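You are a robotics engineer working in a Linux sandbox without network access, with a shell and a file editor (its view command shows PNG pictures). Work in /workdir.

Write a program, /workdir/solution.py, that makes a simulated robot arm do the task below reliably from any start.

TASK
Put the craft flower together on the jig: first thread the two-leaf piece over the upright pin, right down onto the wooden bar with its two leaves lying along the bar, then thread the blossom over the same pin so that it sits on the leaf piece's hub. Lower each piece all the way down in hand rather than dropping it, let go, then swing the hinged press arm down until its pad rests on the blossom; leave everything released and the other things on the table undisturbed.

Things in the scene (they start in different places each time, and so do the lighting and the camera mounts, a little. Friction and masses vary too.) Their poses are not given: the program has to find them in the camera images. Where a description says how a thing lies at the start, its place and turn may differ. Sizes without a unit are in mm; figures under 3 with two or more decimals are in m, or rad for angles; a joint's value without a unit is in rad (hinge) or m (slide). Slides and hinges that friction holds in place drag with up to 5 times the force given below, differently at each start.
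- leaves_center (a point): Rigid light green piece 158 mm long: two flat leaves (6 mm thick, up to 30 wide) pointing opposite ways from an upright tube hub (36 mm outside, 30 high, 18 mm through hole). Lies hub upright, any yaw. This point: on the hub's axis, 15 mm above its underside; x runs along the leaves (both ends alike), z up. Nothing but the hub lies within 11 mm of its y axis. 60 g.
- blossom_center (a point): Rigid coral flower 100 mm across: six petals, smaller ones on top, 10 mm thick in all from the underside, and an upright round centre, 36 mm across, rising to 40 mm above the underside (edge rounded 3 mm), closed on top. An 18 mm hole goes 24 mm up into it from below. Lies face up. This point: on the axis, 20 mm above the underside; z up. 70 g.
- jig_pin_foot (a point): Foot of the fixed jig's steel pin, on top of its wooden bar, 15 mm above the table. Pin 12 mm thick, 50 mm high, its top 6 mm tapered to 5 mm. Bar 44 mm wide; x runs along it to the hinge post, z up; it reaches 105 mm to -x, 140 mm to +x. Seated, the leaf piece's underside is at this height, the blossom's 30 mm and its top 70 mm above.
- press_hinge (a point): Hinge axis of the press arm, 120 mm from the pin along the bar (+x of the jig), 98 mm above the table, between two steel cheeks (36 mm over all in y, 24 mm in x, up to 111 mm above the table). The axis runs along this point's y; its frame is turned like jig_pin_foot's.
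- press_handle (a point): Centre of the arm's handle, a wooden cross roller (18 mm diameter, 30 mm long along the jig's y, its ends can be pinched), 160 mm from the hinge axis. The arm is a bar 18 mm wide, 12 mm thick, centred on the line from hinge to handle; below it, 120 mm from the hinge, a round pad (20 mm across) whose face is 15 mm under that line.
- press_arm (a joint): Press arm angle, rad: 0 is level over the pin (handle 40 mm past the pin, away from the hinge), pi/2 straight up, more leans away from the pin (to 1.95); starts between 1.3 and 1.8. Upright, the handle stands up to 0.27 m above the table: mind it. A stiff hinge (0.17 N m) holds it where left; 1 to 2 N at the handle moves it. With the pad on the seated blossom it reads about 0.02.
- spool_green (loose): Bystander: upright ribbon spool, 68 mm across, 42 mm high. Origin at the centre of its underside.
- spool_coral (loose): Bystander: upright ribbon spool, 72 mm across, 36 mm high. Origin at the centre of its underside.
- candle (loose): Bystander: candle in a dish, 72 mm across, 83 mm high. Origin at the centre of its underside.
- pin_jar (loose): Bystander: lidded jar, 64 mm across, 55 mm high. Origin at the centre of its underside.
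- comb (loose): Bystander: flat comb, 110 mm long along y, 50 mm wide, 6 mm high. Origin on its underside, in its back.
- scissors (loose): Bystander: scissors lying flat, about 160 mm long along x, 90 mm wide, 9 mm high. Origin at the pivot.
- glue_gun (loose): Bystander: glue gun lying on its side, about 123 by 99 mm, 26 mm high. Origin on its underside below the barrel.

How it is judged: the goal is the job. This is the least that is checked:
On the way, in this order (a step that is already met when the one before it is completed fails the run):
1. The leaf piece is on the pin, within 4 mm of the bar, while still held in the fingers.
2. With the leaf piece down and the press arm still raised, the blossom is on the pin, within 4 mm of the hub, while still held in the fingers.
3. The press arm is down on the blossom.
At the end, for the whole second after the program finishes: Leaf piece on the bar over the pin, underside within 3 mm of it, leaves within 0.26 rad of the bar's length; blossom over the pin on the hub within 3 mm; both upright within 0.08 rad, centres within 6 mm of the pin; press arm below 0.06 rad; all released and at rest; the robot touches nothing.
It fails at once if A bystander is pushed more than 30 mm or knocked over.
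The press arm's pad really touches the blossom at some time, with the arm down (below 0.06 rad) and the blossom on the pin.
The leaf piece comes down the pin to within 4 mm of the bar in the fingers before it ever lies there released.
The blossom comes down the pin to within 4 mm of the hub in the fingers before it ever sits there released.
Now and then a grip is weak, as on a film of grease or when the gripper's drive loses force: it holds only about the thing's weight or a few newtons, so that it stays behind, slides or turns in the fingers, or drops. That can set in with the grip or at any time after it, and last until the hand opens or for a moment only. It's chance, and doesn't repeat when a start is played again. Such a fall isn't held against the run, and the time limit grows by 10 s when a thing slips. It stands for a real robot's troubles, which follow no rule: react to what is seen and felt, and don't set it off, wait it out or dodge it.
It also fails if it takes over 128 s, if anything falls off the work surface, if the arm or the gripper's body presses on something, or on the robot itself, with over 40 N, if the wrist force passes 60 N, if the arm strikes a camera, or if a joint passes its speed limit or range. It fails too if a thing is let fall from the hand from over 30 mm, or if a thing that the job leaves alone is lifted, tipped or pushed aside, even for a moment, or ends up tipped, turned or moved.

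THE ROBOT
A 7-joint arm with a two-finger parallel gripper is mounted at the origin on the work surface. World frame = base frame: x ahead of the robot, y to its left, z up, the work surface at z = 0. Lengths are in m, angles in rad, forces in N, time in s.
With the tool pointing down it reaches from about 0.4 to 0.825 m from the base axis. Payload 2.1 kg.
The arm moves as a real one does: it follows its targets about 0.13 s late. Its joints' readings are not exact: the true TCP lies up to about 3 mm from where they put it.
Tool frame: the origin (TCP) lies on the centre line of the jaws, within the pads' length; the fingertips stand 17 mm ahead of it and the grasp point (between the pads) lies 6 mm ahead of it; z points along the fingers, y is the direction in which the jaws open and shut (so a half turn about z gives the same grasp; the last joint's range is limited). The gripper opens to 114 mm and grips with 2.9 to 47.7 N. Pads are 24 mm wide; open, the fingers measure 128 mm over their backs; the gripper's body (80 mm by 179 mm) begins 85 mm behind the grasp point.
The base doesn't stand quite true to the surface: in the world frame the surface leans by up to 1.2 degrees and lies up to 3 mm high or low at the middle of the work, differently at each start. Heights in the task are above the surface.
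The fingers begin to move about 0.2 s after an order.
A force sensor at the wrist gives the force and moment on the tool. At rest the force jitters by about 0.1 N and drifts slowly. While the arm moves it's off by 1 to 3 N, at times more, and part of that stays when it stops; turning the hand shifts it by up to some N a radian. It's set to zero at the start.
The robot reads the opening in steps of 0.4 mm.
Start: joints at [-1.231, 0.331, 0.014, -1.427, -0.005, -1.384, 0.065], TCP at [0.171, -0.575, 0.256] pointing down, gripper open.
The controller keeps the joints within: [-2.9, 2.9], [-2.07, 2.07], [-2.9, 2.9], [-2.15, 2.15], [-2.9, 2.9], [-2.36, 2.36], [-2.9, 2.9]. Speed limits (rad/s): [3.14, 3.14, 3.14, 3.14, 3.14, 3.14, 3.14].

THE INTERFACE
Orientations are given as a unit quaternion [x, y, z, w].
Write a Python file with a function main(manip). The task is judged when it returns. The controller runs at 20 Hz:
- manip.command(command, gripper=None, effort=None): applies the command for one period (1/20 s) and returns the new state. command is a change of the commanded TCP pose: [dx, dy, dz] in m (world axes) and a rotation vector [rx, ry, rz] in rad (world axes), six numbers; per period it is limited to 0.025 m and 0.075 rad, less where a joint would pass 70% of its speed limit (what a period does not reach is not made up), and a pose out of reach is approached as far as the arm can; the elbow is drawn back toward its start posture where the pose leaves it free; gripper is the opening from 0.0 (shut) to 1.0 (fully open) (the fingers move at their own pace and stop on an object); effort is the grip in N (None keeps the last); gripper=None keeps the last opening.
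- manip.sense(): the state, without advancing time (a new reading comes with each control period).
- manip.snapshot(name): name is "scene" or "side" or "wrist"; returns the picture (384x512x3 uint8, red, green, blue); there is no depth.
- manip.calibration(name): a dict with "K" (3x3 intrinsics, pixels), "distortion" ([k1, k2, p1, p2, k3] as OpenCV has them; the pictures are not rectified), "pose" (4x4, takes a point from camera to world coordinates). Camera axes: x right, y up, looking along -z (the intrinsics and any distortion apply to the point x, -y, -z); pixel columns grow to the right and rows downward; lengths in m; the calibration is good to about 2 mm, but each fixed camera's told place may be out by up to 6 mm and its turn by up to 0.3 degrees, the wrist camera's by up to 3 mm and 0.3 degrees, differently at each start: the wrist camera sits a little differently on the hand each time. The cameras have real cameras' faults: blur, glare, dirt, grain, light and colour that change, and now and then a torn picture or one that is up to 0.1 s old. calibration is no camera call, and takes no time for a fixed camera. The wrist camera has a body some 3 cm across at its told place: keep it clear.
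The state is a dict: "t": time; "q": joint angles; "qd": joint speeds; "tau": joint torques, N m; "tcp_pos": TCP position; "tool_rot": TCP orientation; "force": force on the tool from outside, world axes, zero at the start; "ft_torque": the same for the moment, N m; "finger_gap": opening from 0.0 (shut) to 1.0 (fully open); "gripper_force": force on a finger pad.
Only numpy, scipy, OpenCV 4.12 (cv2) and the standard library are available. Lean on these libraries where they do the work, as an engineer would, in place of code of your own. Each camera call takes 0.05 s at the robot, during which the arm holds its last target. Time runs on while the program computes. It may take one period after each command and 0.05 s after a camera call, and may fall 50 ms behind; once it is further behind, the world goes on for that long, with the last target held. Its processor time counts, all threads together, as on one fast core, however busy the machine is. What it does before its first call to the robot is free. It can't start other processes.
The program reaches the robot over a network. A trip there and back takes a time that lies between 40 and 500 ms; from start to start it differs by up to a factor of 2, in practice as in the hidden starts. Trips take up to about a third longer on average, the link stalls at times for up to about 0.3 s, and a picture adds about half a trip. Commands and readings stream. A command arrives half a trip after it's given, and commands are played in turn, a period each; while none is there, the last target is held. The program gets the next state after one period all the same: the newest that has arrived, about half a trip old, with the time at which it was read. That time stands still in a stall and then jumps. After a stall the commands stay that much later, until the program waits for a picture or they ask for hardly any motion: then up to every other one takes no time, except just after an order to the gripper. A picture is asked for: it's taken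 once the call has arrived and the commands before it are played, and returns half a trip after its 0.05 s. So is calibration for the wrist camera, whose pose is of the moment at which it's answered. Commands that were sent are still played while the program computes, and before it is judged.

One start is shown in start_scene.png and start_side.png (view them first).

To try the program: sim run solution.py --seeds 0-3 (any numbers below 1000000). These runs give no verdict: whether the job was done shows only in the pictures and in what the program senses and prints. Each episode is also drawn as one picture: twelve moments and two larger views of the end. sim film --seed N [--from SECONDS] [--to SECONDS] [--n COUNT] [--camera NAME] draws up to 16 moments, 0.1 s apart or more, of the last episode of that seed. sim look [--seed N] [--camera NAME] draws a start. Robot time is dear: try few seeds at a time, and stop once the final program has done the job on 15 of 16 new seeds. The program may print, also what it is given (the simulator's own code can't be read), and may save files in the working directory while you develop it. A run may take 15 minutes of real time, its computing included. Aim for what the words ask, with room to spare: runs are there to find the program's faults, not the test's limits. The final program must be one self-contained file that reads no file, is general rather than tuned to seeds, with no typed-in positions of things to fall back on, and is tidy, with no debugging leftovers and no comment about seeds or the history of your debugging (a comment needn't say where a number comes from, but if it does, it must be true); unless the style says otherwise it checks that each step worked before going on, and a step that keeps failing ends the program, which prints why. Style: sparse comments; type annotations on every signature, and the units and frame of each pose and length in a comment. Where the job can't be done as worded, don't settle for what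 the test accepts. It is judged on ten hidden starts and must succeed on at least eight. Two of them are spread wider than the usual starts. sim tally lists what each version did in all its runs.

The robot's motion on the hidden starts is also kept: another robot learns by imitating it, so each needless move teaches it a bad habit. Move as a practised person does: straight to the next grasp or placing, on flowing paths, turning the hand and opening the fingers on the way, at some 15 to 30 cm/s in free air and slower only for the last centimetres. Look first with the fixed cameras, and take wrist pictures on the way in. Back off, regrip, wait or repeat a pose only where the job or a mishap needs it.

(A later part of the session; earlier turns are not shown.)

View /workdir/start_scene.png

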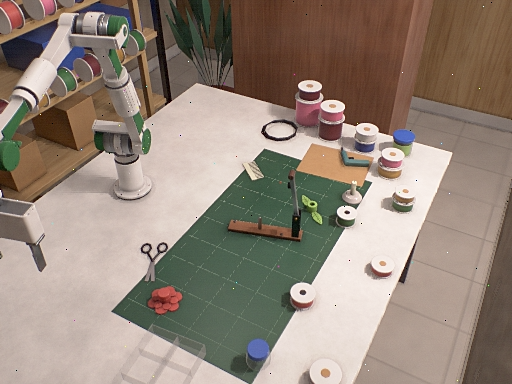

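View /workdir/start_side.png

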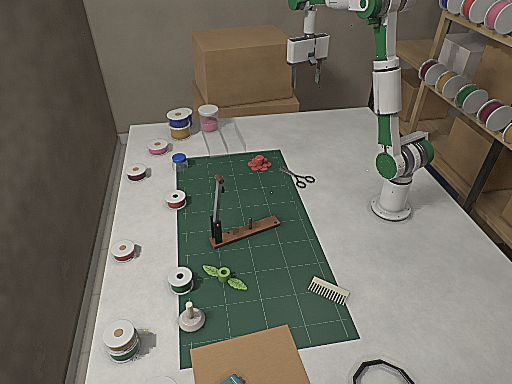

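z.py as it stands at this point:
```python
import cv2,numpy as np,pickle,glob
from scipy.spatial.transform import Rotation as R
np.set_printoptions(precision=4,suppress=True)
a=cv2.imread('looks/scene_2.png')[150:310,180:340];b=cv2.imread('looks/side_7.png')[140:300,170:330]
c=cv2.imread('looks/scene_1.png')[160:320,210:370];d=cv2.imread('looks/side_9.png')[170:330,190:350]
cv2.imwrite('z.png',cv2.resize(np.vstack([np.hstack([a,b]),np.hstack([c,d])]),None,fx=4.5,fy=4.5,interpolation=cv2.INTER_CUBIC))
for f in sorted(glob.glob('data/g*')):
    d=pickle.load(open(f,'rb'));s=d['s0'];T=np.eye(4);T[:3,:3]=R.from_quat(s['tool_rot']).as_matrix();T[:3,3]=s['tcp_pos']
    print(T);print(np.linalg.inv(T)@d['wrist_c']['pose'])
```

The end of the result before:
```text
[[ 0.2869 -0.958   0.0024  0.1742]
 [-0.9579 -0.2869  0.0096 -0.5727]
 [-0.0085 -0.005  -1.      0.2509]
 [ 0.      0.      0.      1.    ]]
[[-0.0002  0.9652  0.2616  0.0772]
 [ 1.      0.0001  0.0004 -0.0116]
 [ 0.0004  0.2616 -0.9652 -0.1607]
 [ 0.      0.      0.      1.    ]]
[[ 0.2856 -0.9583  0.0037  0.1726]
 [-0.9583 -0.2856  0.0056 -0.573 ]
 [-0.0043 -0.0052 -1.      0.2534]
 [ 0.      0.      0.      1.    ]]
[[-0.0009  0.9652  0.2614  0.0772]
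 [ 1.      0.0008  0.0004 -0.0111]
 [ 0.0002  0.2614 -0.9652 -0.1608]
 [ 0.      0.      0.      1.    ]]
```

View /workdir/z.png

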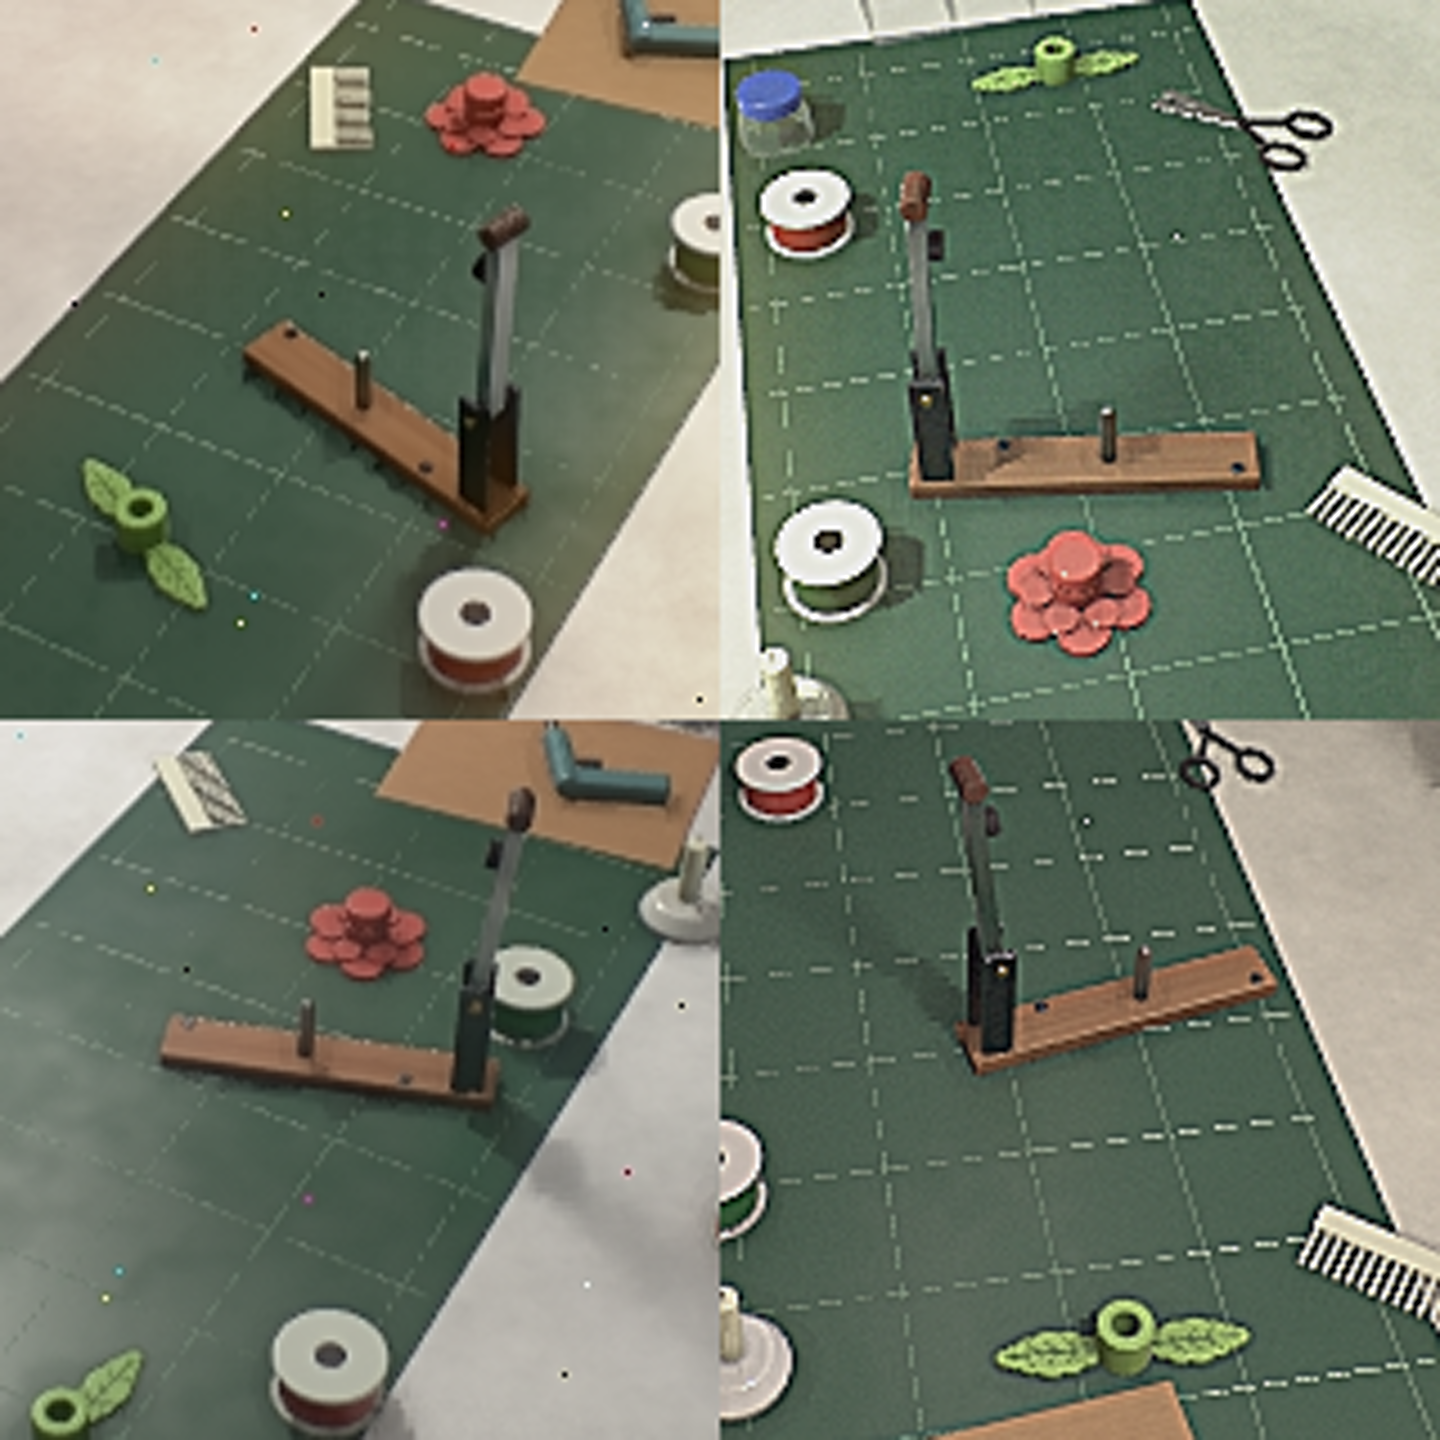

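```bash
cd /workdir; for s in $(seq 24 59); do for c in scene side; do p=$(sim look --seed $s --camera $c | awk '{print $2}'); mv $p looks/${c}_$s.png; done; done
for s in $(seq 0 11); do p=$(sim look --seed $s --camera wrist | awk '{print $2}'); mv $p looks/wrist_$s.png; done
cat > z.py <<'E'
import cv2,numpy as np
a=[cv2.imread(f'looks/side_{s}.png')[0:110,260:350] for s in (5,6,8,11)]
a=cv2.resize(np.hstack(a),(1536,470),interpolation=cv2.INTER_CUBIC)
w=[cv2.resize(cv2.imread(f'looks/wrist_{s}.png'),(384,288)) for s in range(12)]
cv2.imwrite('z.png',np.vstack([a]+[np.hstack(w[i*4:i*4+4]) for i in range(3)]))
E
python3 z.py
cat > lookcal.py <<'E'
# offline only: approximate calibration for 'sim look' pictures from the mat outline
import cv2,numpy as np,pickle,glob
ref=pickle.load(open(sorted(glob.glob('data/g0*'))[0],'rb'))
def feat(im):
    f=cv2.GaussianBlur(cv2.medianBlur(im,3).astype(np.float32),(0,0),1)+4
    w=np.median(f[230:330,400:470].reshape(-1,3),0) if SIDE else np.median(f[270:370,20:90].reshape(-1,3),0)
    f=f/w; m=(np.log(f[...,1]/f[...,0])>0.13).astype(np.uint8)
    m=cv2.morphologyEx(m,cv2.MORPH_OPEN,np.ones((3,3)))
    n,l,st,_=cv2.connectedComponentsWithStats(m); k=np.bincount(l[200:320,190:290].ravel(),minlength=2)[1:].argmax()+1
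    c=cv2.convexHull(cv2.findNonZero((l==k).astype(np.uint8))); o=np.zeros(m.shape,np.float32); cv2.fillConvexPoly(o,c,1); return o
F=np.diag([1,-1,-1.]);out={}
for s in range(60):
  d={}
  for c in ['scene','side']:
    SIDE=c=='side'
    im=cv2.imread(f'looks/{c}_{s}.png')[...,::-1].copy(); a=feat(ref[c]);b=feat(im);H=np.eye(3,dtype=np.float32)
    for sg in (8,2):
        _,H=cv2.findTransformECC(cv2.GaussianBlur(a,(0,0),sg),cv2.GaussianBlur(b,(0,0),sg),H,cv2.MOTION_HOMOGRAPHY,(3,25,1e-5))
    cal=ref[c+'_c'];K=cal['K'];T=cal['pose']
    P=np.array([[x,y,0] for x in (.42,.57,.72) for y in(-.35,0,.3)]);Rc=F@T[:3,:3].T;t=-Rc@T[:3,3]
    uv=cv2.projectPoints(P,cv2.Rodrigues(Rc)[0],t,K,None)[0];uv2=cv2.perspectiveTransform(uv,H)
    _,r,t2=cv2.solvePnP(P,uv2,K,None,cv2.Rodrigues(Rc)[0],t.reshape(3,1).copy(),True)
    R2=cv2.Rodrigues(r)[0];T2=np.eye(4);T2[:3,:3]=R2.T@F;T2[:3,3]=(-R2.T@t2).ravel()
    d[c]=im;d[c+'_c']=dict(cal,pose=T2)
    if np.linalg.norm(T2[:3,3]-T[:3,3])>.12: print(s,c,T2[:3,3]-T[:3,3])
  out[s]=d
pickle.dump(out,open('data/looks.pkl','wb'))
E
python3 lookcal.py
```

View /workdir/z.png

```text
0 scene [ 0.06829792 -0.02497891 -0.29658334]
1 scene [ 0.09290889  0.07617873 -0.63182658]
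2 scene [0.09667655 0.11123295 0.13751538]
2 side [-0.13197544  0.04760218  0.07392321]
3 scene [0.02479604 0.20961894 0.13806783]
4 scene [-0.9093983   1.65224547  0.00466101]
5 scene [0.00493331 0.42576291 0.26040156]
6 scene [-0.6849572   1.81588957 -0.18552748]
7 scene [-0.05739274  0.22553918  0.25531439]
8 scene [-0.94596455  1.74552788  0.01899205]
8 side [-0.42133744 -0.05913589  0.31211776]
9 scene [-1.10650118 -0.01876383  0.44701158]
Traceback (most recent call last):
  File "/workdir/lookcal.py", line 18, in <module>
    _,H=cv2.findTransformECC(cv2.GaussianBlur(a,(0,0),sg),cv2.GaussianBlur(b,(0,0),sg),H,cv2.MOTION_HOMOGRAPHY,(3,25,1e-5))
        ~~~~~~~~~~~~~~~~~~~~^^^^^^^^^^^^^^^^^^^^^^^^^^^^^^^^^^^^^^^^^^^^^^^^^^^^^^^^^^^^^^^^^^^^^^^^^^^^^^^^^^^^^^^^^^^^^^^
cv2.error: OpenCV(4.12.0) /io/opencv/modules/video/src/ecc.cpp:589: error: (-7:Iterations do not converge) The algorithm stopped before its convergence. The correlation is going to be minimized. Images may be uncorrelated or non-overlapped in function 'findTransformECC'
```

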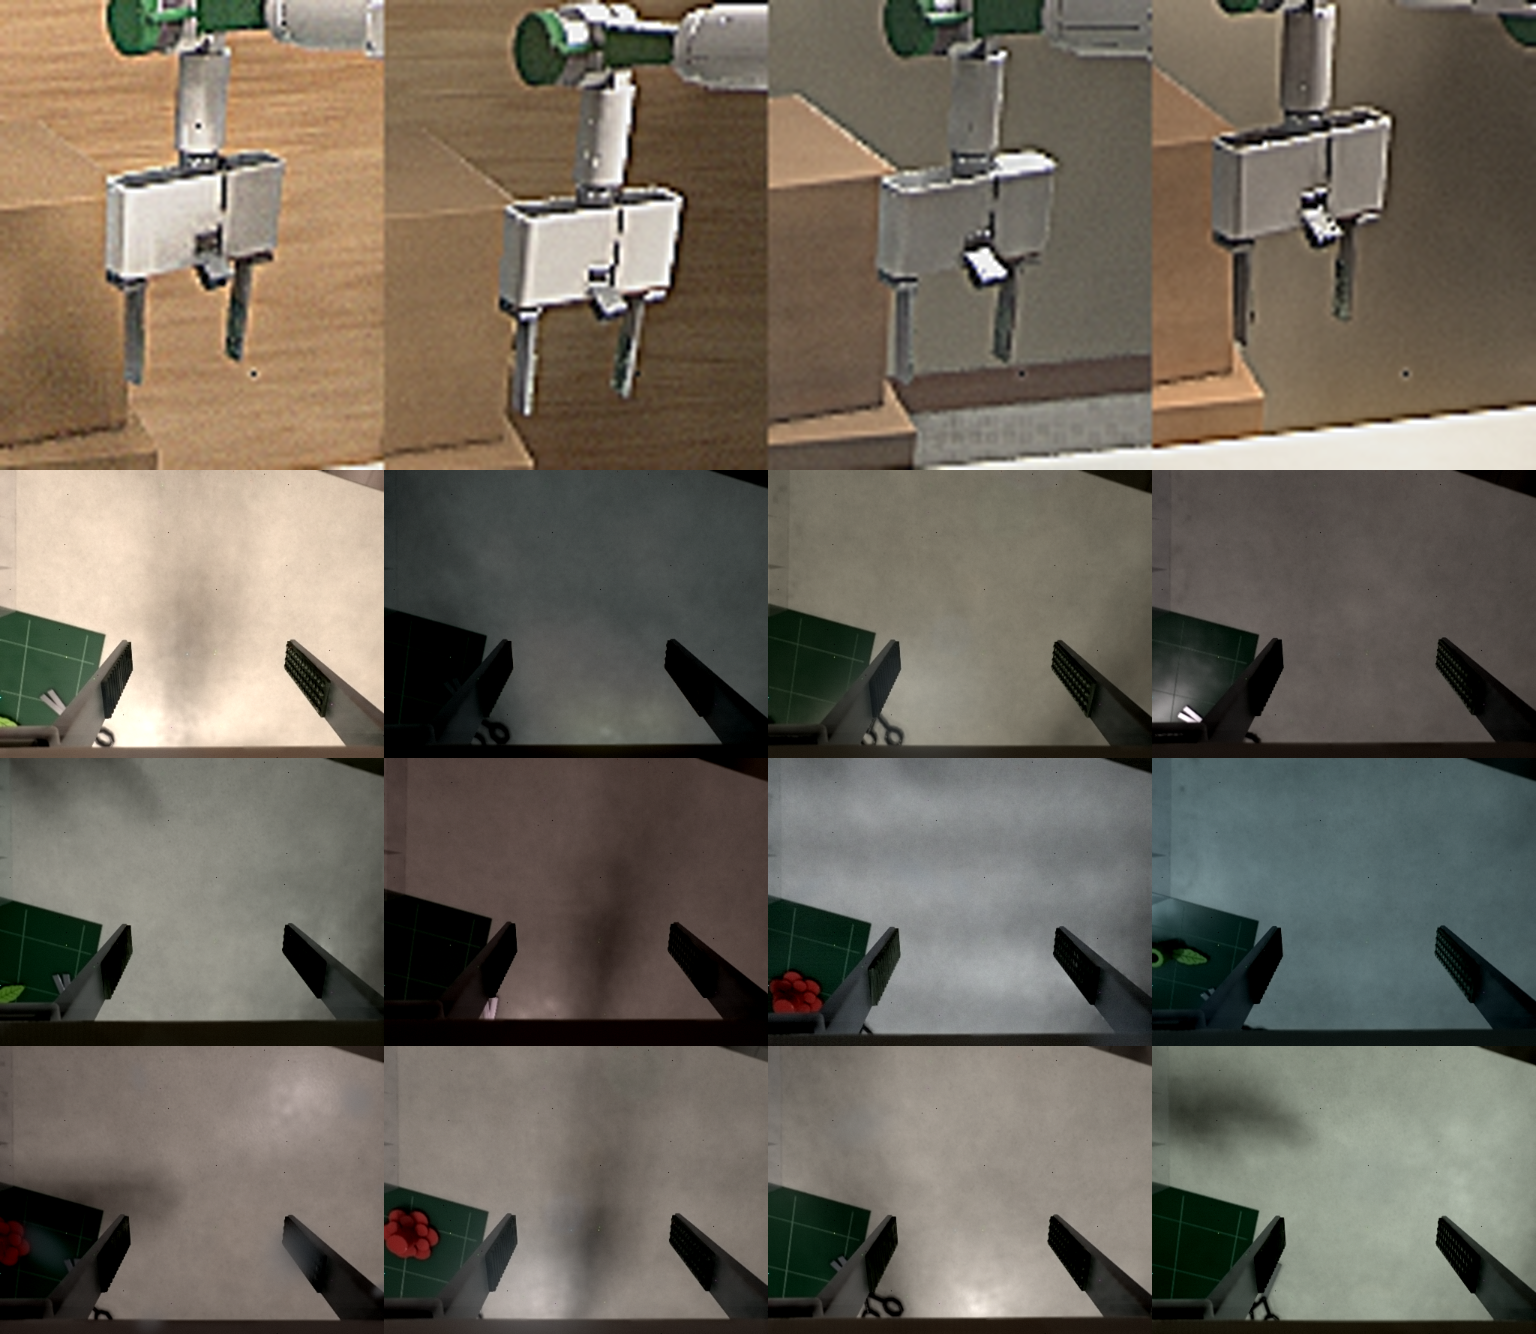

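```bash
cd /workdir; cat > lookcal.py <<'E'
# offline only: approximate calibration for 'sim look' pictures
import cv2,numpy as np,pickle,glob
from scipy.optimize import least_squares
from scipy.spatial.transform import Rotation as Rot
ref=pickle.load(open(sorted(glob.glob('data/g0*'))[0],'rb'))
sift=cv2.SIFT_create(contrastThreshold=.02)
def feat(im):
    g=cv2.createCLAHE(2,(4,4)).apply(cv2.cvtColor(im,cv2.COLOR_RGB2GRAY));return sift.detectAndCompute(g,None)
F=np.diag([1,-1,-1.]);out={}
for s in range(60):
  d={}
  for c in ['scene','side']:
    im=cv2.imread(f'looks/{c}_{s}.png')[...,::-1].copy();ka,da=feat(ref[c]);kb,db=feat(im)
    m=[a for a,b in cv2.BFMatcher().knnMatch(da,db,2) if a.distance<.85*b.distance]
    A=np.array([ka[x.queryIdx].pt for x in m]);B=np.array([kb[x.trainIdx].pt for x in m])
    cal=ref[c+'_c'];K=cal['K'];T=cal['pose']
    r=(T[:3,:3]@F@np.linalg.inv(K)@np.c_[A,np.ones(len(A))].T).T;P=T[:3,3]+r*((.02-T[2,3])/r[:,2])[:,None]
    k=(np.linalg.norm(A-B,axis=1)<35)&(A[:,1]>100);P=P[k];B=B[k]
    def mk(x):
        U=T.copy();U[:3,:3]=Rot.from_rotvec(x[:3]).as_matrix()@T[:3,:3];U[:3,3]+=x[3:];return U
    def res(x):
        U=mk(x);q=(P-U[:3,3])@U[:3,:3]@F@K.T;return np.r_[(q[:,:2]/q[:,2:]-B).ravel(),x[3:]/.02]
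    x=np.zeros(6)
    for fs in (8,3,1): x=least_squares(res,x,loss='cauchy',f_scale=fs).x
    d[c]=im;d[c+'_c']=dict(cal,pose=mk(x));n=(abs(res(x)[:-3]).reshape(-1,2).max(1)<1.5).sum()
    if n<15 or abs(x[3:]).max()>.06:print(s,c,n,x.round(3))
  out[s]=d
pickle.dump(out,open('data/looks.pkl','wb'))
E
python3 lookcal.py
cat > z.py <<'E'
import cv2,numpy as np,pickle
D=pickle.load(open('data/looks.pkl','rb'));F=np.diag([1,-1,-1.])
X,Y=np.meshgrid(np.arange(.25,.95,.004),np.arange(-.55,.55,.004));P=np.dstack([X,Y,X*0+.01])
rows=[]
for s,c in [(4,'side'),(5,'side'),(10,'scene'),(5,'scene'),(7,'side'),(10,'side'),(8,'scene'),(7,'scene')]:
    d=D[s];T=d[c+'_c']['pose'];q=(P-T[:3,3])@T[:3,:3]@F@d[c+'_c']['K'].T;uv=(q[...,:2]/q[...,2:]).astype(np.float32)
    o=cv2.remap(d[c],uv,None,1);f=o.astype(float);L=f.sum(2);w=np.median(f[L>np.percentile(L,65)],0);print(w);f=f/w
    l=np.log(f+.06);a=l[...,0]-l[...,1];b=l[...,1]-l[...,2]
    cm=lambda v:cv2.applyColorMap(np.clip((v+.5)/1.75*255,0,255).astype(np.uint8),cv2.COLORMAP_TURBO)
    rows.append(np.vstack([o[...,::-1],cm(a),cm(b),cm(f[...,1]*1.75-.5)]))
cv2.imwrite('z.png',np.hstack(rows))
E
python3 z.py
```

View /workdir/z.png

```text
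3 side 6 [-0.017 -0.    -0.002 -0.017  0.02   0.016]
4 side 6 [ 0.022 -0.041 -0.046 -0.024 -0.005  0.063]
7 side 10 [ 0.021 -0.034 -0.043 -0.001 -0.009  0.011]
8 side 5 [ 0.012 -0.028 -0.034 -0.003  0.004  0.035]
11 side 9 [ 0.067 -0.001 -0.041  0.003 -0.029  0.105]
12 scene 8 [ 0.038  0.012  0.007  0.024 -0.044 -0.058]
12 side 6 [ 0.037 -0.046 -0.01  -0.023 -0.025  0.032]
14 scene 8 [ 0.024 -0.023 -0.002 -0.012 -0.02  -0.01 ]
14 side 12 [-0.004 -0.013 -0.008 -0.004 -0.004  0.016]
15 side 9 [0.009 0.003 0.007 0.007 0.011 0.014]
16 scene 10 [ 0.023  0.028 -0.028 -0.003 -0.022 -0.052]
16 side 9 [ 0.001 -0.031 -0.072  0.019 -0.004  0.001]
18 side 13 [ 0.029 -0.038 -0.002 -0.026  0.004  0.061]
19 side 10 [ 0.021  0.013 -0.032  0.014 -0.004  0.036]
20 side 9 [ 0.009 -0.05  -0.052 -0.018 -0.007 -0.011]
22 scene 8 [ 0.007  0.021 -0.011  0.011 -0.009 -0.015]
22 side 9 [ 0.007 -0.014 -0.037  0.015 -0.001  0.019]
23 side 7 [ 0.038 -0.037 -0.04  -0.021 -0.002  0.028]
25 scene 12 [ 0.015 -0.007  0.025  0.003  0.005 -0.018]
25 side 10 [ 0.014 -0.025 -0.015  0.002  0.003  0.011]
26 side 8 [-0.002 -0.028 -0.006 -0.009  0.017  0.024]
27 scene 11 [ 0.018 -0.008  0.026  0.001 -0.001 -0.007]
27 side 4 [ 0.02  -0.008 -0.006 -0.014 -0.005 -0.002]
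28 scene 1 [ 0.014  0.018  0.003  0.018  0.034 -0.022]
28 side 8 [-0.076 -0.003  0.051 -0.1    0.004 -0.189]
30 scene 13 [ 0.035  0.013 -0.002 -0.003 -0.022 -0.034]
30 side 10 [-0.007 -0.018 -0.039  0.03   0.017  0.002]
31 side 5 [ 0.029 -0.011  0.013 -0.044  0.009  0.064]
33 side 14 [ 0.057  0.001 -0.027  0.011 -0.038  0.049]
34 scene 11 [-0.026 -0.007 -0.042 -0.029 -0.033  0.085]
34 side 11 [ 0.095 -0.053 -0.08   0.004 -0.097  0.148]
35 side 13 [ 0.    -0.003 -0.009  0.005 -0.001  0.013]
36 scene 8 [ 0.039  0.033 -0.001 -0.    -0.011 -0.065]
36 side 11 [ 0.072 -0.054 -0.019 -0.06  -0.018  0.139]
38 scene 10 [-0.011  0.012  0.003 -0.002  0.014  0.007]
38 side 8 [ 0.037 -0.033 -0.07   0.024 -0.009  0.042]
39 side 9 [ 0.018 -0.028 -0.034 -0.003 -0.005  0.016]
41 scene 11 [ 0.005 -0.     0.005 -0.006  0.002  0.   ]
41 side 7 [ 0.006 -0.008  0.004  0.002  0.     0.015]
42 scene 9 [ 0.016 -0.007 -0.005  0.007 -0.02  -0.018]
42 side 6 [ 0.003 -0.007  0.021 -0.017  0.004  0.015]
43 side 13 [ 0.034 -0.031 -0.015 -0.051  0.015  0.071]
44 side 14 [-0.006 -0.022 -0.037 -0.005  0.014  0.   ]
45 side 11 [ 0.021 -0.023 -0.028  0.004  0.001  0.038]
46 side 12 [ 0.028 -0.032 -0.07   0.014 -0.008  0.056]
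47 scene 12 [ 0.003  0.019 -0.011 -0.005  0.01  -0.009]
48 scene 12 [ 0.007 -0.003  0.026  0.015  0.    -0.   ]
48 side 12 [-0.025 -0.018 -0.062  0.014  0.011  0.004]
49 side 12 [-0.005  0.005 -0.008 -0.003  0.015  0.019]
50 scene 10 [ 0.052  0.003  0.001 -0.014 -0.012 -0.086]
50 side 9 [ 0.007 -0.048 -0.056  0.002 -0.037  0.003]
52 scene 11 [ 0.037  0.001  0.016 -0.005 -0.021 -0.073]
52 side 9 [ 0.007  0.005 -0.059  0.057 -0.011  0.012]
53 scene 14 [ 0.021  0.012 -0.004  0.015 -0.017 -0.01 ]
53 side 8 [ 0.011 -0.026 -0.006 -0.015 -0.012  0.014]
54 scene 15 [ 0.031  0.027 -0.02   0.003 -0.012 -0.062]
54 side 10 [ 0.006 -0.017 -0.001 -0.031  0.019  0.031]
58 side 12 [-0.006  0.003 -0.032  0.002 -0.011 -0.004]
59 scene 11 [-0.006  0.018 -0.024  0.017 -0.009  0.014]
59 side 11 [ 0.018  0.002 -0.015  0.002  0.009  0.014]
[161. 139. 120.]
[234. 231. 225.]
[169. 165. 154.]
[199. 192. 178.]
[226. 226. 211.]
[144. 140. 132.]
[237. 232. 225.]
[200. 189. 182.]
```

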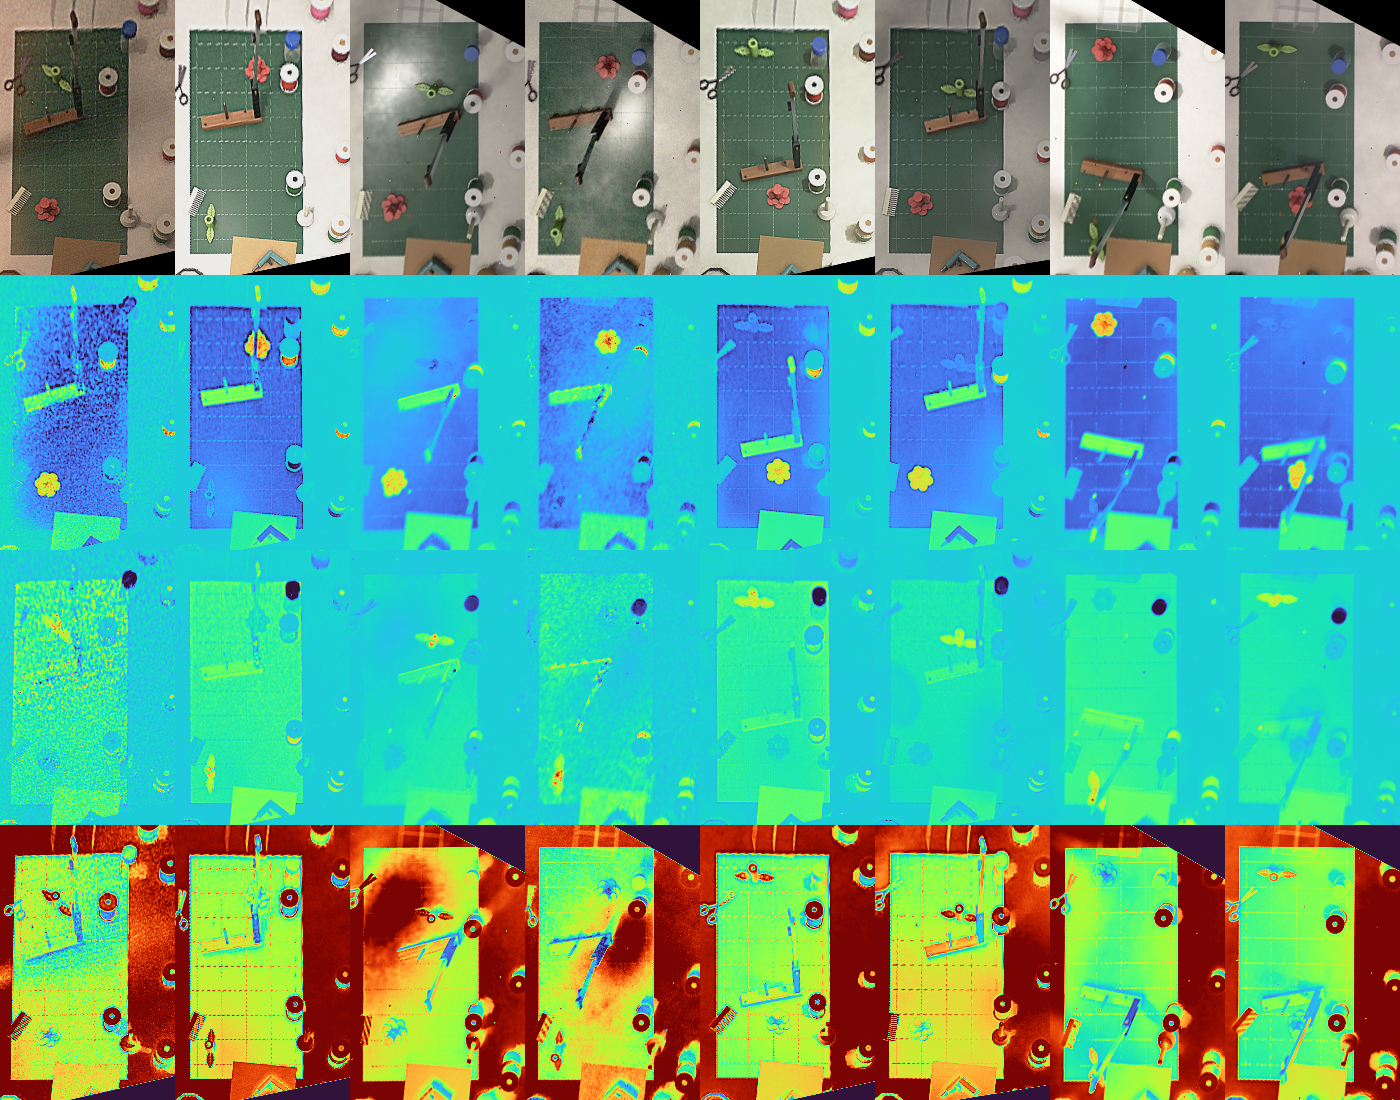

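```bash
cd /workdir; mkdir -p src; cat > src/a_head.py <<'E'
"""Thread the leaf piece and the blossom onto the jig's pin, then close the press arm.

Units are m, rad, N and s. A pose is a 4x4 matrix that takes points from a thing's own frame
to the world frame, unless a comment names another frame. A piece's frame has its origin at
the centre of its underside, the jig's at the foot of the pin; z is up in both.
"""
from __future__ import annotations

from dataclasses import dataclass
from typing import Any, Callable, Sequence

import cv2
import numpy as np
from scipy.ndimage import gaussian_filter1d, map_coordinates
from scipy.optimize import least_squares
from scipy.spatial.transform import Rotation

Array = np.ndarray

# Jig dimensions, m, jig frame.
BAR_X, BAR_HALF_WIDTH, BAR_HEIGHT = (-0.105, 0.140), 0.022, 0.015
PIN_HEIGHT = 0.050
HINGE = np.array([0.120, 0.0, 0.083])
HANDLE_RADIUS = 0.160
# Piece dimensions, m.
HUB_RADIUS, HUB_HEIGHT, BLOSSOM_HEIGHT = 0.018, 0.030, 0.040
# Gripper dimensions, m.
MAX_OPENING, FINGERTIP = 0.114, 0.017
PERIOD = 0.05
UP = np.array([0.0, 0.0, 1.0])


class StepFailed(Exception):
    """A step could not be done; the message says why."""


# ---------------------------------------------------------------- geometry

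def pose_of(position: Sequence[float], rotvec: Sequence[float] = (0.0, 0.0, 0.0)) -> Array:
    pose = np.eye(4)
    pose[:3, :3] = cv2.Rodrigues(np.asarray(rotvec, float))[0]
    pose[:3, 3] = position
    return pose


def apply(pose: Array, points: Any) -> Array:
    return np.asarray(points) @ pose[:3, :3].T + pose[:3, 3]


def yaw_of(pose: Array) -> float:
    return float(np.arctan2(pose[1, 0], pose[0, 0]))


def wrap(angle: float, period: float = 2 * np.pi) -> float:
    return (angle + period / 2) % period - period / 2


def box(x: Sequence[float], y: Sequence[float], z: Sequence[float]) -> Array:
    return np.array([[a, b, c] for a in x for b in y for c in z])


def ring(radius: float, z: float, count: int = 32) -> Array:
    angle = np.linspace(0, 2 * np.pi, count, endpoint=False)
    return np.column_stack([radius * np.cos(angle), radius * np.sin(angle), np.full(count, z)])


def press_frame(angle: float) -> Array:
    """Pose of the press arm in the jig frame: origin on the hinge, handle along -x."""
    return pose_of(HINGE, [0, angle, 0])


def handle_at(jig: Array, angle: float) -> Array:
    """Centre of the handle, m, world."""
    return apply(jig @ press_frame(angle), [-HANDLE_RADIUS, 0, 0])


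E
cat > src/b_view.py <<'E'
# ---------------------------------------------------------------- pictures

@dataclass
class View:
    rgb: Array  # float, 1 at the white of the table
    intrinsics: Array  # pixels
    distortion: Array
    pose: Array  # camera to world, m

    def project(self, points: Array) -> Array:
        """World points (m) to pixels."""
        local = (points - self.pose[:3, 3]) @ self.pose[:3, :3] * [1, -1, -1]
        xy = local[..., :2] / np.maximum(local[..., 2:], 0.01)
        r2 = np.minimum((xy ** 2).sum(-1, keepdims=True), 1.2)
        k1, k2, p1, p2, k3 = self.distortion
        skew = np.array([p2, p1])
        xy = xy * (1 + r2 * (k1 + r2 * (k2 + r2 * k3)) + 2 * (xy @ skew)[..., None]) + r2 * skew
        return xy @ self.intrinsics[:2, :2].T + self.intrinsics[:2, 2]

    def sample(self, pixels: Array) -> Array:
        return cv2.remap(self.rgb, pixels.astype(np.float32), None, cv2.INTER_LINEAR)

    def colours(self, points: Array) -> Array:
        """Colours at a two-dimensional array of world points (m)."""
        return self.sample(self.project(points))


def table_white(colours: Array) -> Array:
    colours = colours.reshape(-1, 3)
    brightness = colours.sum(1)
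    return np.median(colours[brightness >= np.percentile(brightness, 60)], axis=0).astype(np.float32)


def redness(rgb: Array) -> Array:
    return np.log((rgb[..., 0] + 0.06) / (rgb[..., 1] + 0.06))


def woodness(rgb: Array) -> Array:
    return np.interp(redness(rgb), [0.03, 0.22, 0.5, 0.7], [0, 1, 1, 0.3])


def coralness(rgb: Array) -> Array:
    yellowness = np.log((rgb[..., 1] + 0.06) / (rgb[..., 2] + 0.06))
    return np.interp(redness(rgb) - np.abs(yellowness - 0.05), [0.2, 0.45], [0, 1])


def leafness(rgb: Array) -> Array:
    red, green, blue = np.moveaxis(rgb, -1, 0)
    return np.interp(green - blue - 3 * np.maximum(red - 0.92 * green, 0), [0.1, 0.25], [0, 1])


# ---------------------------------------------------------------- search of the table

CELL = 0.004  # m


def table_grid(height: float, cell: float = CELL) -> Array:
    """Points over the reachable part of the table, m, world."""
    x, y = np.meshgrid(np.arange(0.2, 0.95, cell), np.arange(-0.6, 0.6, cell))
    return np.dstack([x, y, np.full_like(x, height)])


def search(views: Sequence[View], likeness: Callable[[Array], Array], outline: Array,
           height: float, yaws: Array) -> tuple[Array, float]:
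    """World pose and score (0 to 1) of the best match of a flat outline (m, own frame)."""
    grid = table_grid(height)
    seen = np.mean([likeness(view.colours(grid)) for view in views], axis=0).astype(np.float32)
    half = int(np.linalg.norm(outline, axis=1).max() / CELL) + 7
    best = (np.eye(4), -np.inf)
    for yaw in yaws:
        corners = apply(pose_of([0, 0, 0], [0, 0, yaw]), outline)[:, :2] / CELL + half
        inside = np.zeros((2 * half + 1,) * 2, np.float32)
        cv2.fillConvexPoly(inside, cv2.convexHull(np.round(corners).astype(np.int32)), 1.0)
        around = cv2.dilate(inside, np.ones((11, 11))) - cv2.dilate(inside, np.ones((3, 3)))
        kernel = inside / inside.sum() - around / around.sum()
        _, score, _, (col, row) = cv2.minMaxLoc(
            cv2.filter2D(seen, -1, kernel, borderType=cv2.BORDER_CONSTANT))
        if score > best[1]:
            best = (pose_of([*grid[row, col, :2], 0], [0, 0, yaw]), score)
    return best


E
cat src/a_head.py src/b_view.py > lib.py
cat > t1.py <<'E'
from lib import *
import pickle,time
cv2.setNumThreads(1)
D=pickle.load(open('data/looks.pkl','rb'))
def fixed(d,n):
    c=d[n+'_c'];v=View(d[n].astype(np.float32),c['K'],c['distortion'],c['pose']);v.rgb/=table_white(v.colours(table_grid(0,.02)));return v
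if __name__=='__main__':
 T=[]
 for s,d in D.items():
    t=time.process_time();V=[fixed(d,n) for n in('scene','side')]
    j=search(V,woodness,box(BAR_X,(-.022,.022),[0]),.01,np.radians(np.arange(-90,90,6)))
    l=search(V,leafness,ring(1,0)*[.075,.016,0],.008,np.radians(np.arange(-90,90,10)))
    b=search(V,coralness,ring(.046,0),.008,[0])
    print(s,*['| %.3f %.3f r%.2f %4.0f s%.2f'%(*p[:2,3],np.hypot(*p[:2,3]),np.degrees(yaw_of(p)),sc) for p,sc in(j,l,b)],'%.2f'%(time.process_time()-t))
    im=d['scene'][...,::-1].copy()
    for p,_ in(j,l,b):
        a,e=V[0].project(apply(p,[[0,0,.01],[.06,0,.01]])).round().astype(int);cv2.line(im,a,e,(255,255,0),1);cv2.circle(im,a,2,(255,0,0),-1)
    T.append(cv2.resize(im[140:350,120:370],(190,160)))
 cv2.imwrite('z.png',np.vstack([np.hstack(T[i*10:i*10+10]) for i in range(6)]))
E
OPENBLAS_NUM_THREADS=1 python3 t1.py
```

View /workdir/z.png

```text
0 | 0.440 0.072 r0.45  -18 s0.78 | 0.484 -0.240 r0.54  -20 s0.56 | 0.564 0.300 r0.64    0 s0.70 0.18
1 | 0.580 0.064 r0.58   18 s0.86 | 0.600 -0.308 r0.67   80 s0.70 | 0.556 0.216 r0.60    0 s0.86 0.18
2 | 0.552 -0.016 r0.55  -18 s0.86 | 0.480 -0.188 r0.52  -30 s0.75 | 0.484 0.332 r0.59    0 s0.81 0.18
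3 | 0.456 -0.116 r0.47    6 s0.87 | 0.568 -0.284 r0.64   60 s0.64 | 0.456 0.364 r0.58    0 s0.83 0.18
4 | 0.448 -0.056 r0.45  -18 s0.79 | 0.472 -0.244 r0.53   40 s0.71 | 0.440 0.292 r0.53    0 s0.75 0.18
5 | 0.456 -0.072 r0.46   -6 s0.79 | 0.384 0.348 r0.52  -90 s0.57 | 0.580 -0.276 r0.64    0 s0.67 0.19
6 | 0.436 0.052 r0.44   -6 s0.85 | 0.648 0.284 r0.71   80 s0.71 | 0.412 -0.280 r0.50    0 s0.79 0.18
7 | 0.508 0.140 r0.53  -12 s0.68 | 0.460 -0.352 r0.58    0 s0.69 | 0.556 0.240 r0.61    0 s0.62 0.19
8 | 0.480 0.124 r0.50   12 s0.80 | 0.432 0.412 r0.60   70 s0.42 | 0.464 -0.348 r0.58    0 s0.75 0.18
9 | 0.428 0.084 r0.44   12 s0.69 | 0.504 0.368 r0.62    0 s0.43 | 0.428 -0.372 r0.57    0 s0.84 0.18
10 | 0.548 -0.060 r0.55  -12 s0.84 | 0.584 -0.192 r0.61   10 s0.65 | 0.428 0.268 r0.50    0 s0.75 0.18
11 | 0.696 0.508 r0.86  -84 s0.37 | 0.360 0.276 r0.45   60 s0.52 | 0.572 -0.344 r0.67    0 s0.79 0.19
12 | 0.440 -0.040 r0.44  -12 s0.86 | 0.464 -0.260 r0.53   80 s0.67 | 0.600 0.324 r0.68    0 s0.60 0.21
13 | 0.588 0.108 r0.60  -12 s0.80 | 0.588 -0.264 r0.64    0 s0.74 | 0.468 0.256 r0.53    0 s0.81 0.23
14 | 0.444 -0.092 r0.45   18 s0.81 | 0.600 0.368 r0.70  -70 s0.71 | 0.544 -0.340 r0.64    0 s0.68 0.23
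15 | 0.528 0.008 r0.53  -18 s0.85 | 0.504 0.268 r0.57  -70 s0.64 | 0.408 -0.228 r0.47    0 s0.73 0.21
16 | 0.528 0.032 r0.53   -6 s0.77 | 0.564 -0.160 r0.59  -60 s0.58 | 0.624 0.244 r0.67    0 s0.56 0.18
17 | 0.536 -0.124 r0.55   -6 s0.67 | 0.516 0.296 r0.59   70 s0.63 | 0.420 -0.376 r0.56    0 s0.80 0.18
18 | 0.536 0.076 r0.54  -18 s0.79 | 0.468 0.368 r0.60   70 s0.61 | 0.392 -0.400 r0.56    0 s0.52 0.17
19 | 0.492 -0.056 r0.50  -18 s0.75 | 0.580 0.308 r0.66   50 s0.50 | 0.572 -0.264 r0.63    0 s0.69 0.18
20 | 0.524 -0.092 r0.53    0 s0.80 | 0.516 0.212 r0.56   10 s0.55 | 0.436 -0.308 r0.53    0 s0.77 0.17
21 | 0.536 -0.004 r0.54  -18 s0.65 | 0.556 0.292 r0.63  -70 s0.58 | 0.480 -0.180 r0.51    0 s0.58 0.19
22 | 0.540 0.020 r0.54    6 s0.87 | 0.552 0.232 r0.60   30 s0.51 | 0.504 -0.296 r0.58    0 s0.85 0.22
23 | 0.568 0.092 r0.58  -18 s0.81 | 0.520 -0.252 r0.58    0 s0.75 | 0.432 0.328 r0.54    0 s0.79 0.23
24 | 0.488 -0.080 r0.49    0 s0.72 | 0.456 -0.192 r0.49    0 s0.55 | 0.464 0.236 r0.52    0 s0.87 0.21
25 | 0.420 -0.128 r0.44   -6 s0.80 | 0.364 -0.284 r0.46  -40 s0.73 | 0.484 0.260 r0.55    0 s0.83 0.23
26 | 0.544 -0.088 r0.55    6 s0.85 | 0.564 0.304 r0.64   40 s0.54 | 0.472 -0.372 r0.60    0 s0.78 0.22
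27 | 0.428 -0.124 r0.45   -6 s0.86 | 0.444 -0.244 r0.51  -50 s0.72 | 0.504 0.404 r0.65    0 s0.78 0.23
28 | 0.488 0.008 r0.49  -24 s0.56 | 0.444 -0.144 r0.47  -40 s0.57 | 0.492 0.244 r0.55    0 s0.63 0.22
29 | 0.436 0.008 r0.44  -12 s0.66 | 0.396 -0.204 r0.45  -70 s0.40 | 0.488 0.308 r0.58    0 s0.41 0.22
30 | 0.584 0.068 r0.59    6 s0.82 | 0.456 0.420 r0.62  -90 s0.53 | 0.536 -0.248 r0.59    0 s0.66 0.22
31 | 0.456 -0.076 r0.46    0 s0.79 | 0.448 -0.196 r0.49   60 s0.55 | 0.548 0.160 r0.57    0 s0.79 0.23
32 | 0.520 0.104 r0.53   -6 s0.82 | 0.476 0.408 r0.63  -40 s0.59 | 0.484 -0.292 r0.57    0 s0.87 0.22
33 | 0.496 0.512 r0.71  -84 s0.41 | 0.492 -0.256 r0.55  -70 s0.30 | 0.548 0.344 r0.65    0 s0.52 0.23
34 | 0.624 0.468 r0.78  -12 s0.31 | 0.496 0.440 r0.66   80 s0.36 | 0.520 -0.172 r0.55    0 s0.56 0.18
35 | 0.448 -0.080 r0.46   18 s0.88 | 0.556 0.196 r0.59  -80 s0.74 | 0.556 -0.352 r0.66    0 s0.77 0.18
36 | 0.448 0.036 r0.45   -6 s0.68 | 0.448 -0.352 r0.57  -50 s0.79 | 0.432 0.236 r0.49    0 s0.77 0.17
37 | 0.572 -0.084 r0.58    6 s0.86 | 0.464 -0.256 r0.53   10 s0.71 | 0.404 0.356 r0.54    0 s0.71 0.17
38 | 0.464 -0.088 r0.47    0 s0.56 | 0.664 0.296 r0.73  -60 s0.54 | 0.512 -0.196 r0.55    0 s0.74 0.17
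39 | 0.532 0.024 r0.53   -6 s0.70 | 0.580 0.268 r0.64  -90 s0.62 | 0.604 -0.184 r0.63    0 s0.63 0.17
40 | 0.472 -0.008 r0.47  -18 s0.73 | 0.480 0.388 r0.62   30 s0.41 | 0.552 -0.272 r0.62    0 s0.67 0.17
41 | 0.584 -0.004 r0.58   12 s0.68 | 0.500 0.256 r0.56  -70 s0.70 | 0.580 -0.216 r0.62    0 s0.87 0.18
42 | 0.468 0.044 r0.47    6 s0.75 | 0.412 -0.256 r0.49   30 s0.65 | 0.400 0.232 r0.46    0 s0.71 0.18
43 | 0.520 -0.148 r0.54   12 s0.74 | 0.448 -0.316 r0.55  -70 s0.53 | 0.588 0.236 r0.63    0 s0.67 0.18
44 | 0.484 0.032 r0.49   18 s0.67 | 0.488 -0.212 r0.53  -60 s0.72 | 0.412 0.452 r0.61    0 s0.68 0.17
45 | 0.432 -0.108 r0.45   12 s0.83 | 0.508 0.260 r0.57   60 s0.63 | 0.556 -0.232 r0.60    0 s0.69 0.18
46 | 0.440 -0.060 r0.44    6 s0.83 | 0.452 -0.356 r0.58   60 s0.65 | 0.536 0.200 r0.57    0 s0.83 0.17
47 | 0.512 0.092 r0.52  -18 s0.85 | 0.600 -0.216 r0.64   60 s0.62 | 0.568 0.308 r0.65    0 s0.70 0.18
48 | 0.508 -0.056 r0.51    6 s0.82 | 0.544 0.368 r0.66  -70 s0.80 | 0.644 -0.292 r0.71    0 s0.73 0.18
49 | 0.436 -0.012 r0.44    6 s0.77 | 0.544 -0.340 r0.64  -30 s0.66 | 0.460 0.280 r0.54    0 s0.71 0.19
50 | 0.524 0.140 r0.54   18 s0.49 | 0.532 -0.376 r0.65  -10 s0.65 | 0.580 0.404 r0.71    0 s0.48 0.18
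51 | 0.524 -0.052 r0.53  -12 s0.53 | 0.480 0.188 r0.52   50 s0.44 | 0.556 -0.172 r0.58    0 s0.52 0.18
52 | 0.500 -0.008 r0.50  -18 s0.77 | 0.412 -0.324 r0.52   70 s0.56 | 0.484 0.376 r0.61    0 s0.53 0.18
53 | 0.460 0.024 r0.46   18 s0.84 | 0.468 0.368 r0.60   80 s0.54 | 0.452 -0.176 r0.49    0 s0.78 0.18
54 | 0.512 -0.032 r0.51    6 s0.83 | 0.396 0.264 r0.48   60 s0.73 | 0.608 -0.340 r0.70    0 s0.68 0.17
55 | 0.560 0.000 r0.56  -12 s0.78 | 0.532 0.220 r0.58  -30 s0.48 | 0.504 -0.184 r0.54    0 s0.56 0.18
56 | 0.444 0.020 r0.44   12 s0.54 | 0.548 -0.296 r0.62  -60 s0.55 | 0.504 0.324 r0.60    0 s0.49 0.17
57 | 0.432 0.032 r0.43   -6 s0.88 | 0.520 0.240 r0.57  -90 s0.75 | 0.448 -0.272 r0.52    0 s0.71 0.18
58 | 0.528 -0.024 r0.53  -12 s0.81 | 0.576 0.204 r0.61  -60 s0.73 | 0.616 -0.188 r0.64    0 s0.60 0.17
59 | 0.432 0.000 r0.43   -6 s0.81 | 0.588 0.316 r0.67   50 s0.57 | 0.360 -0.324 r0.48    0 s0.87 0.18
```

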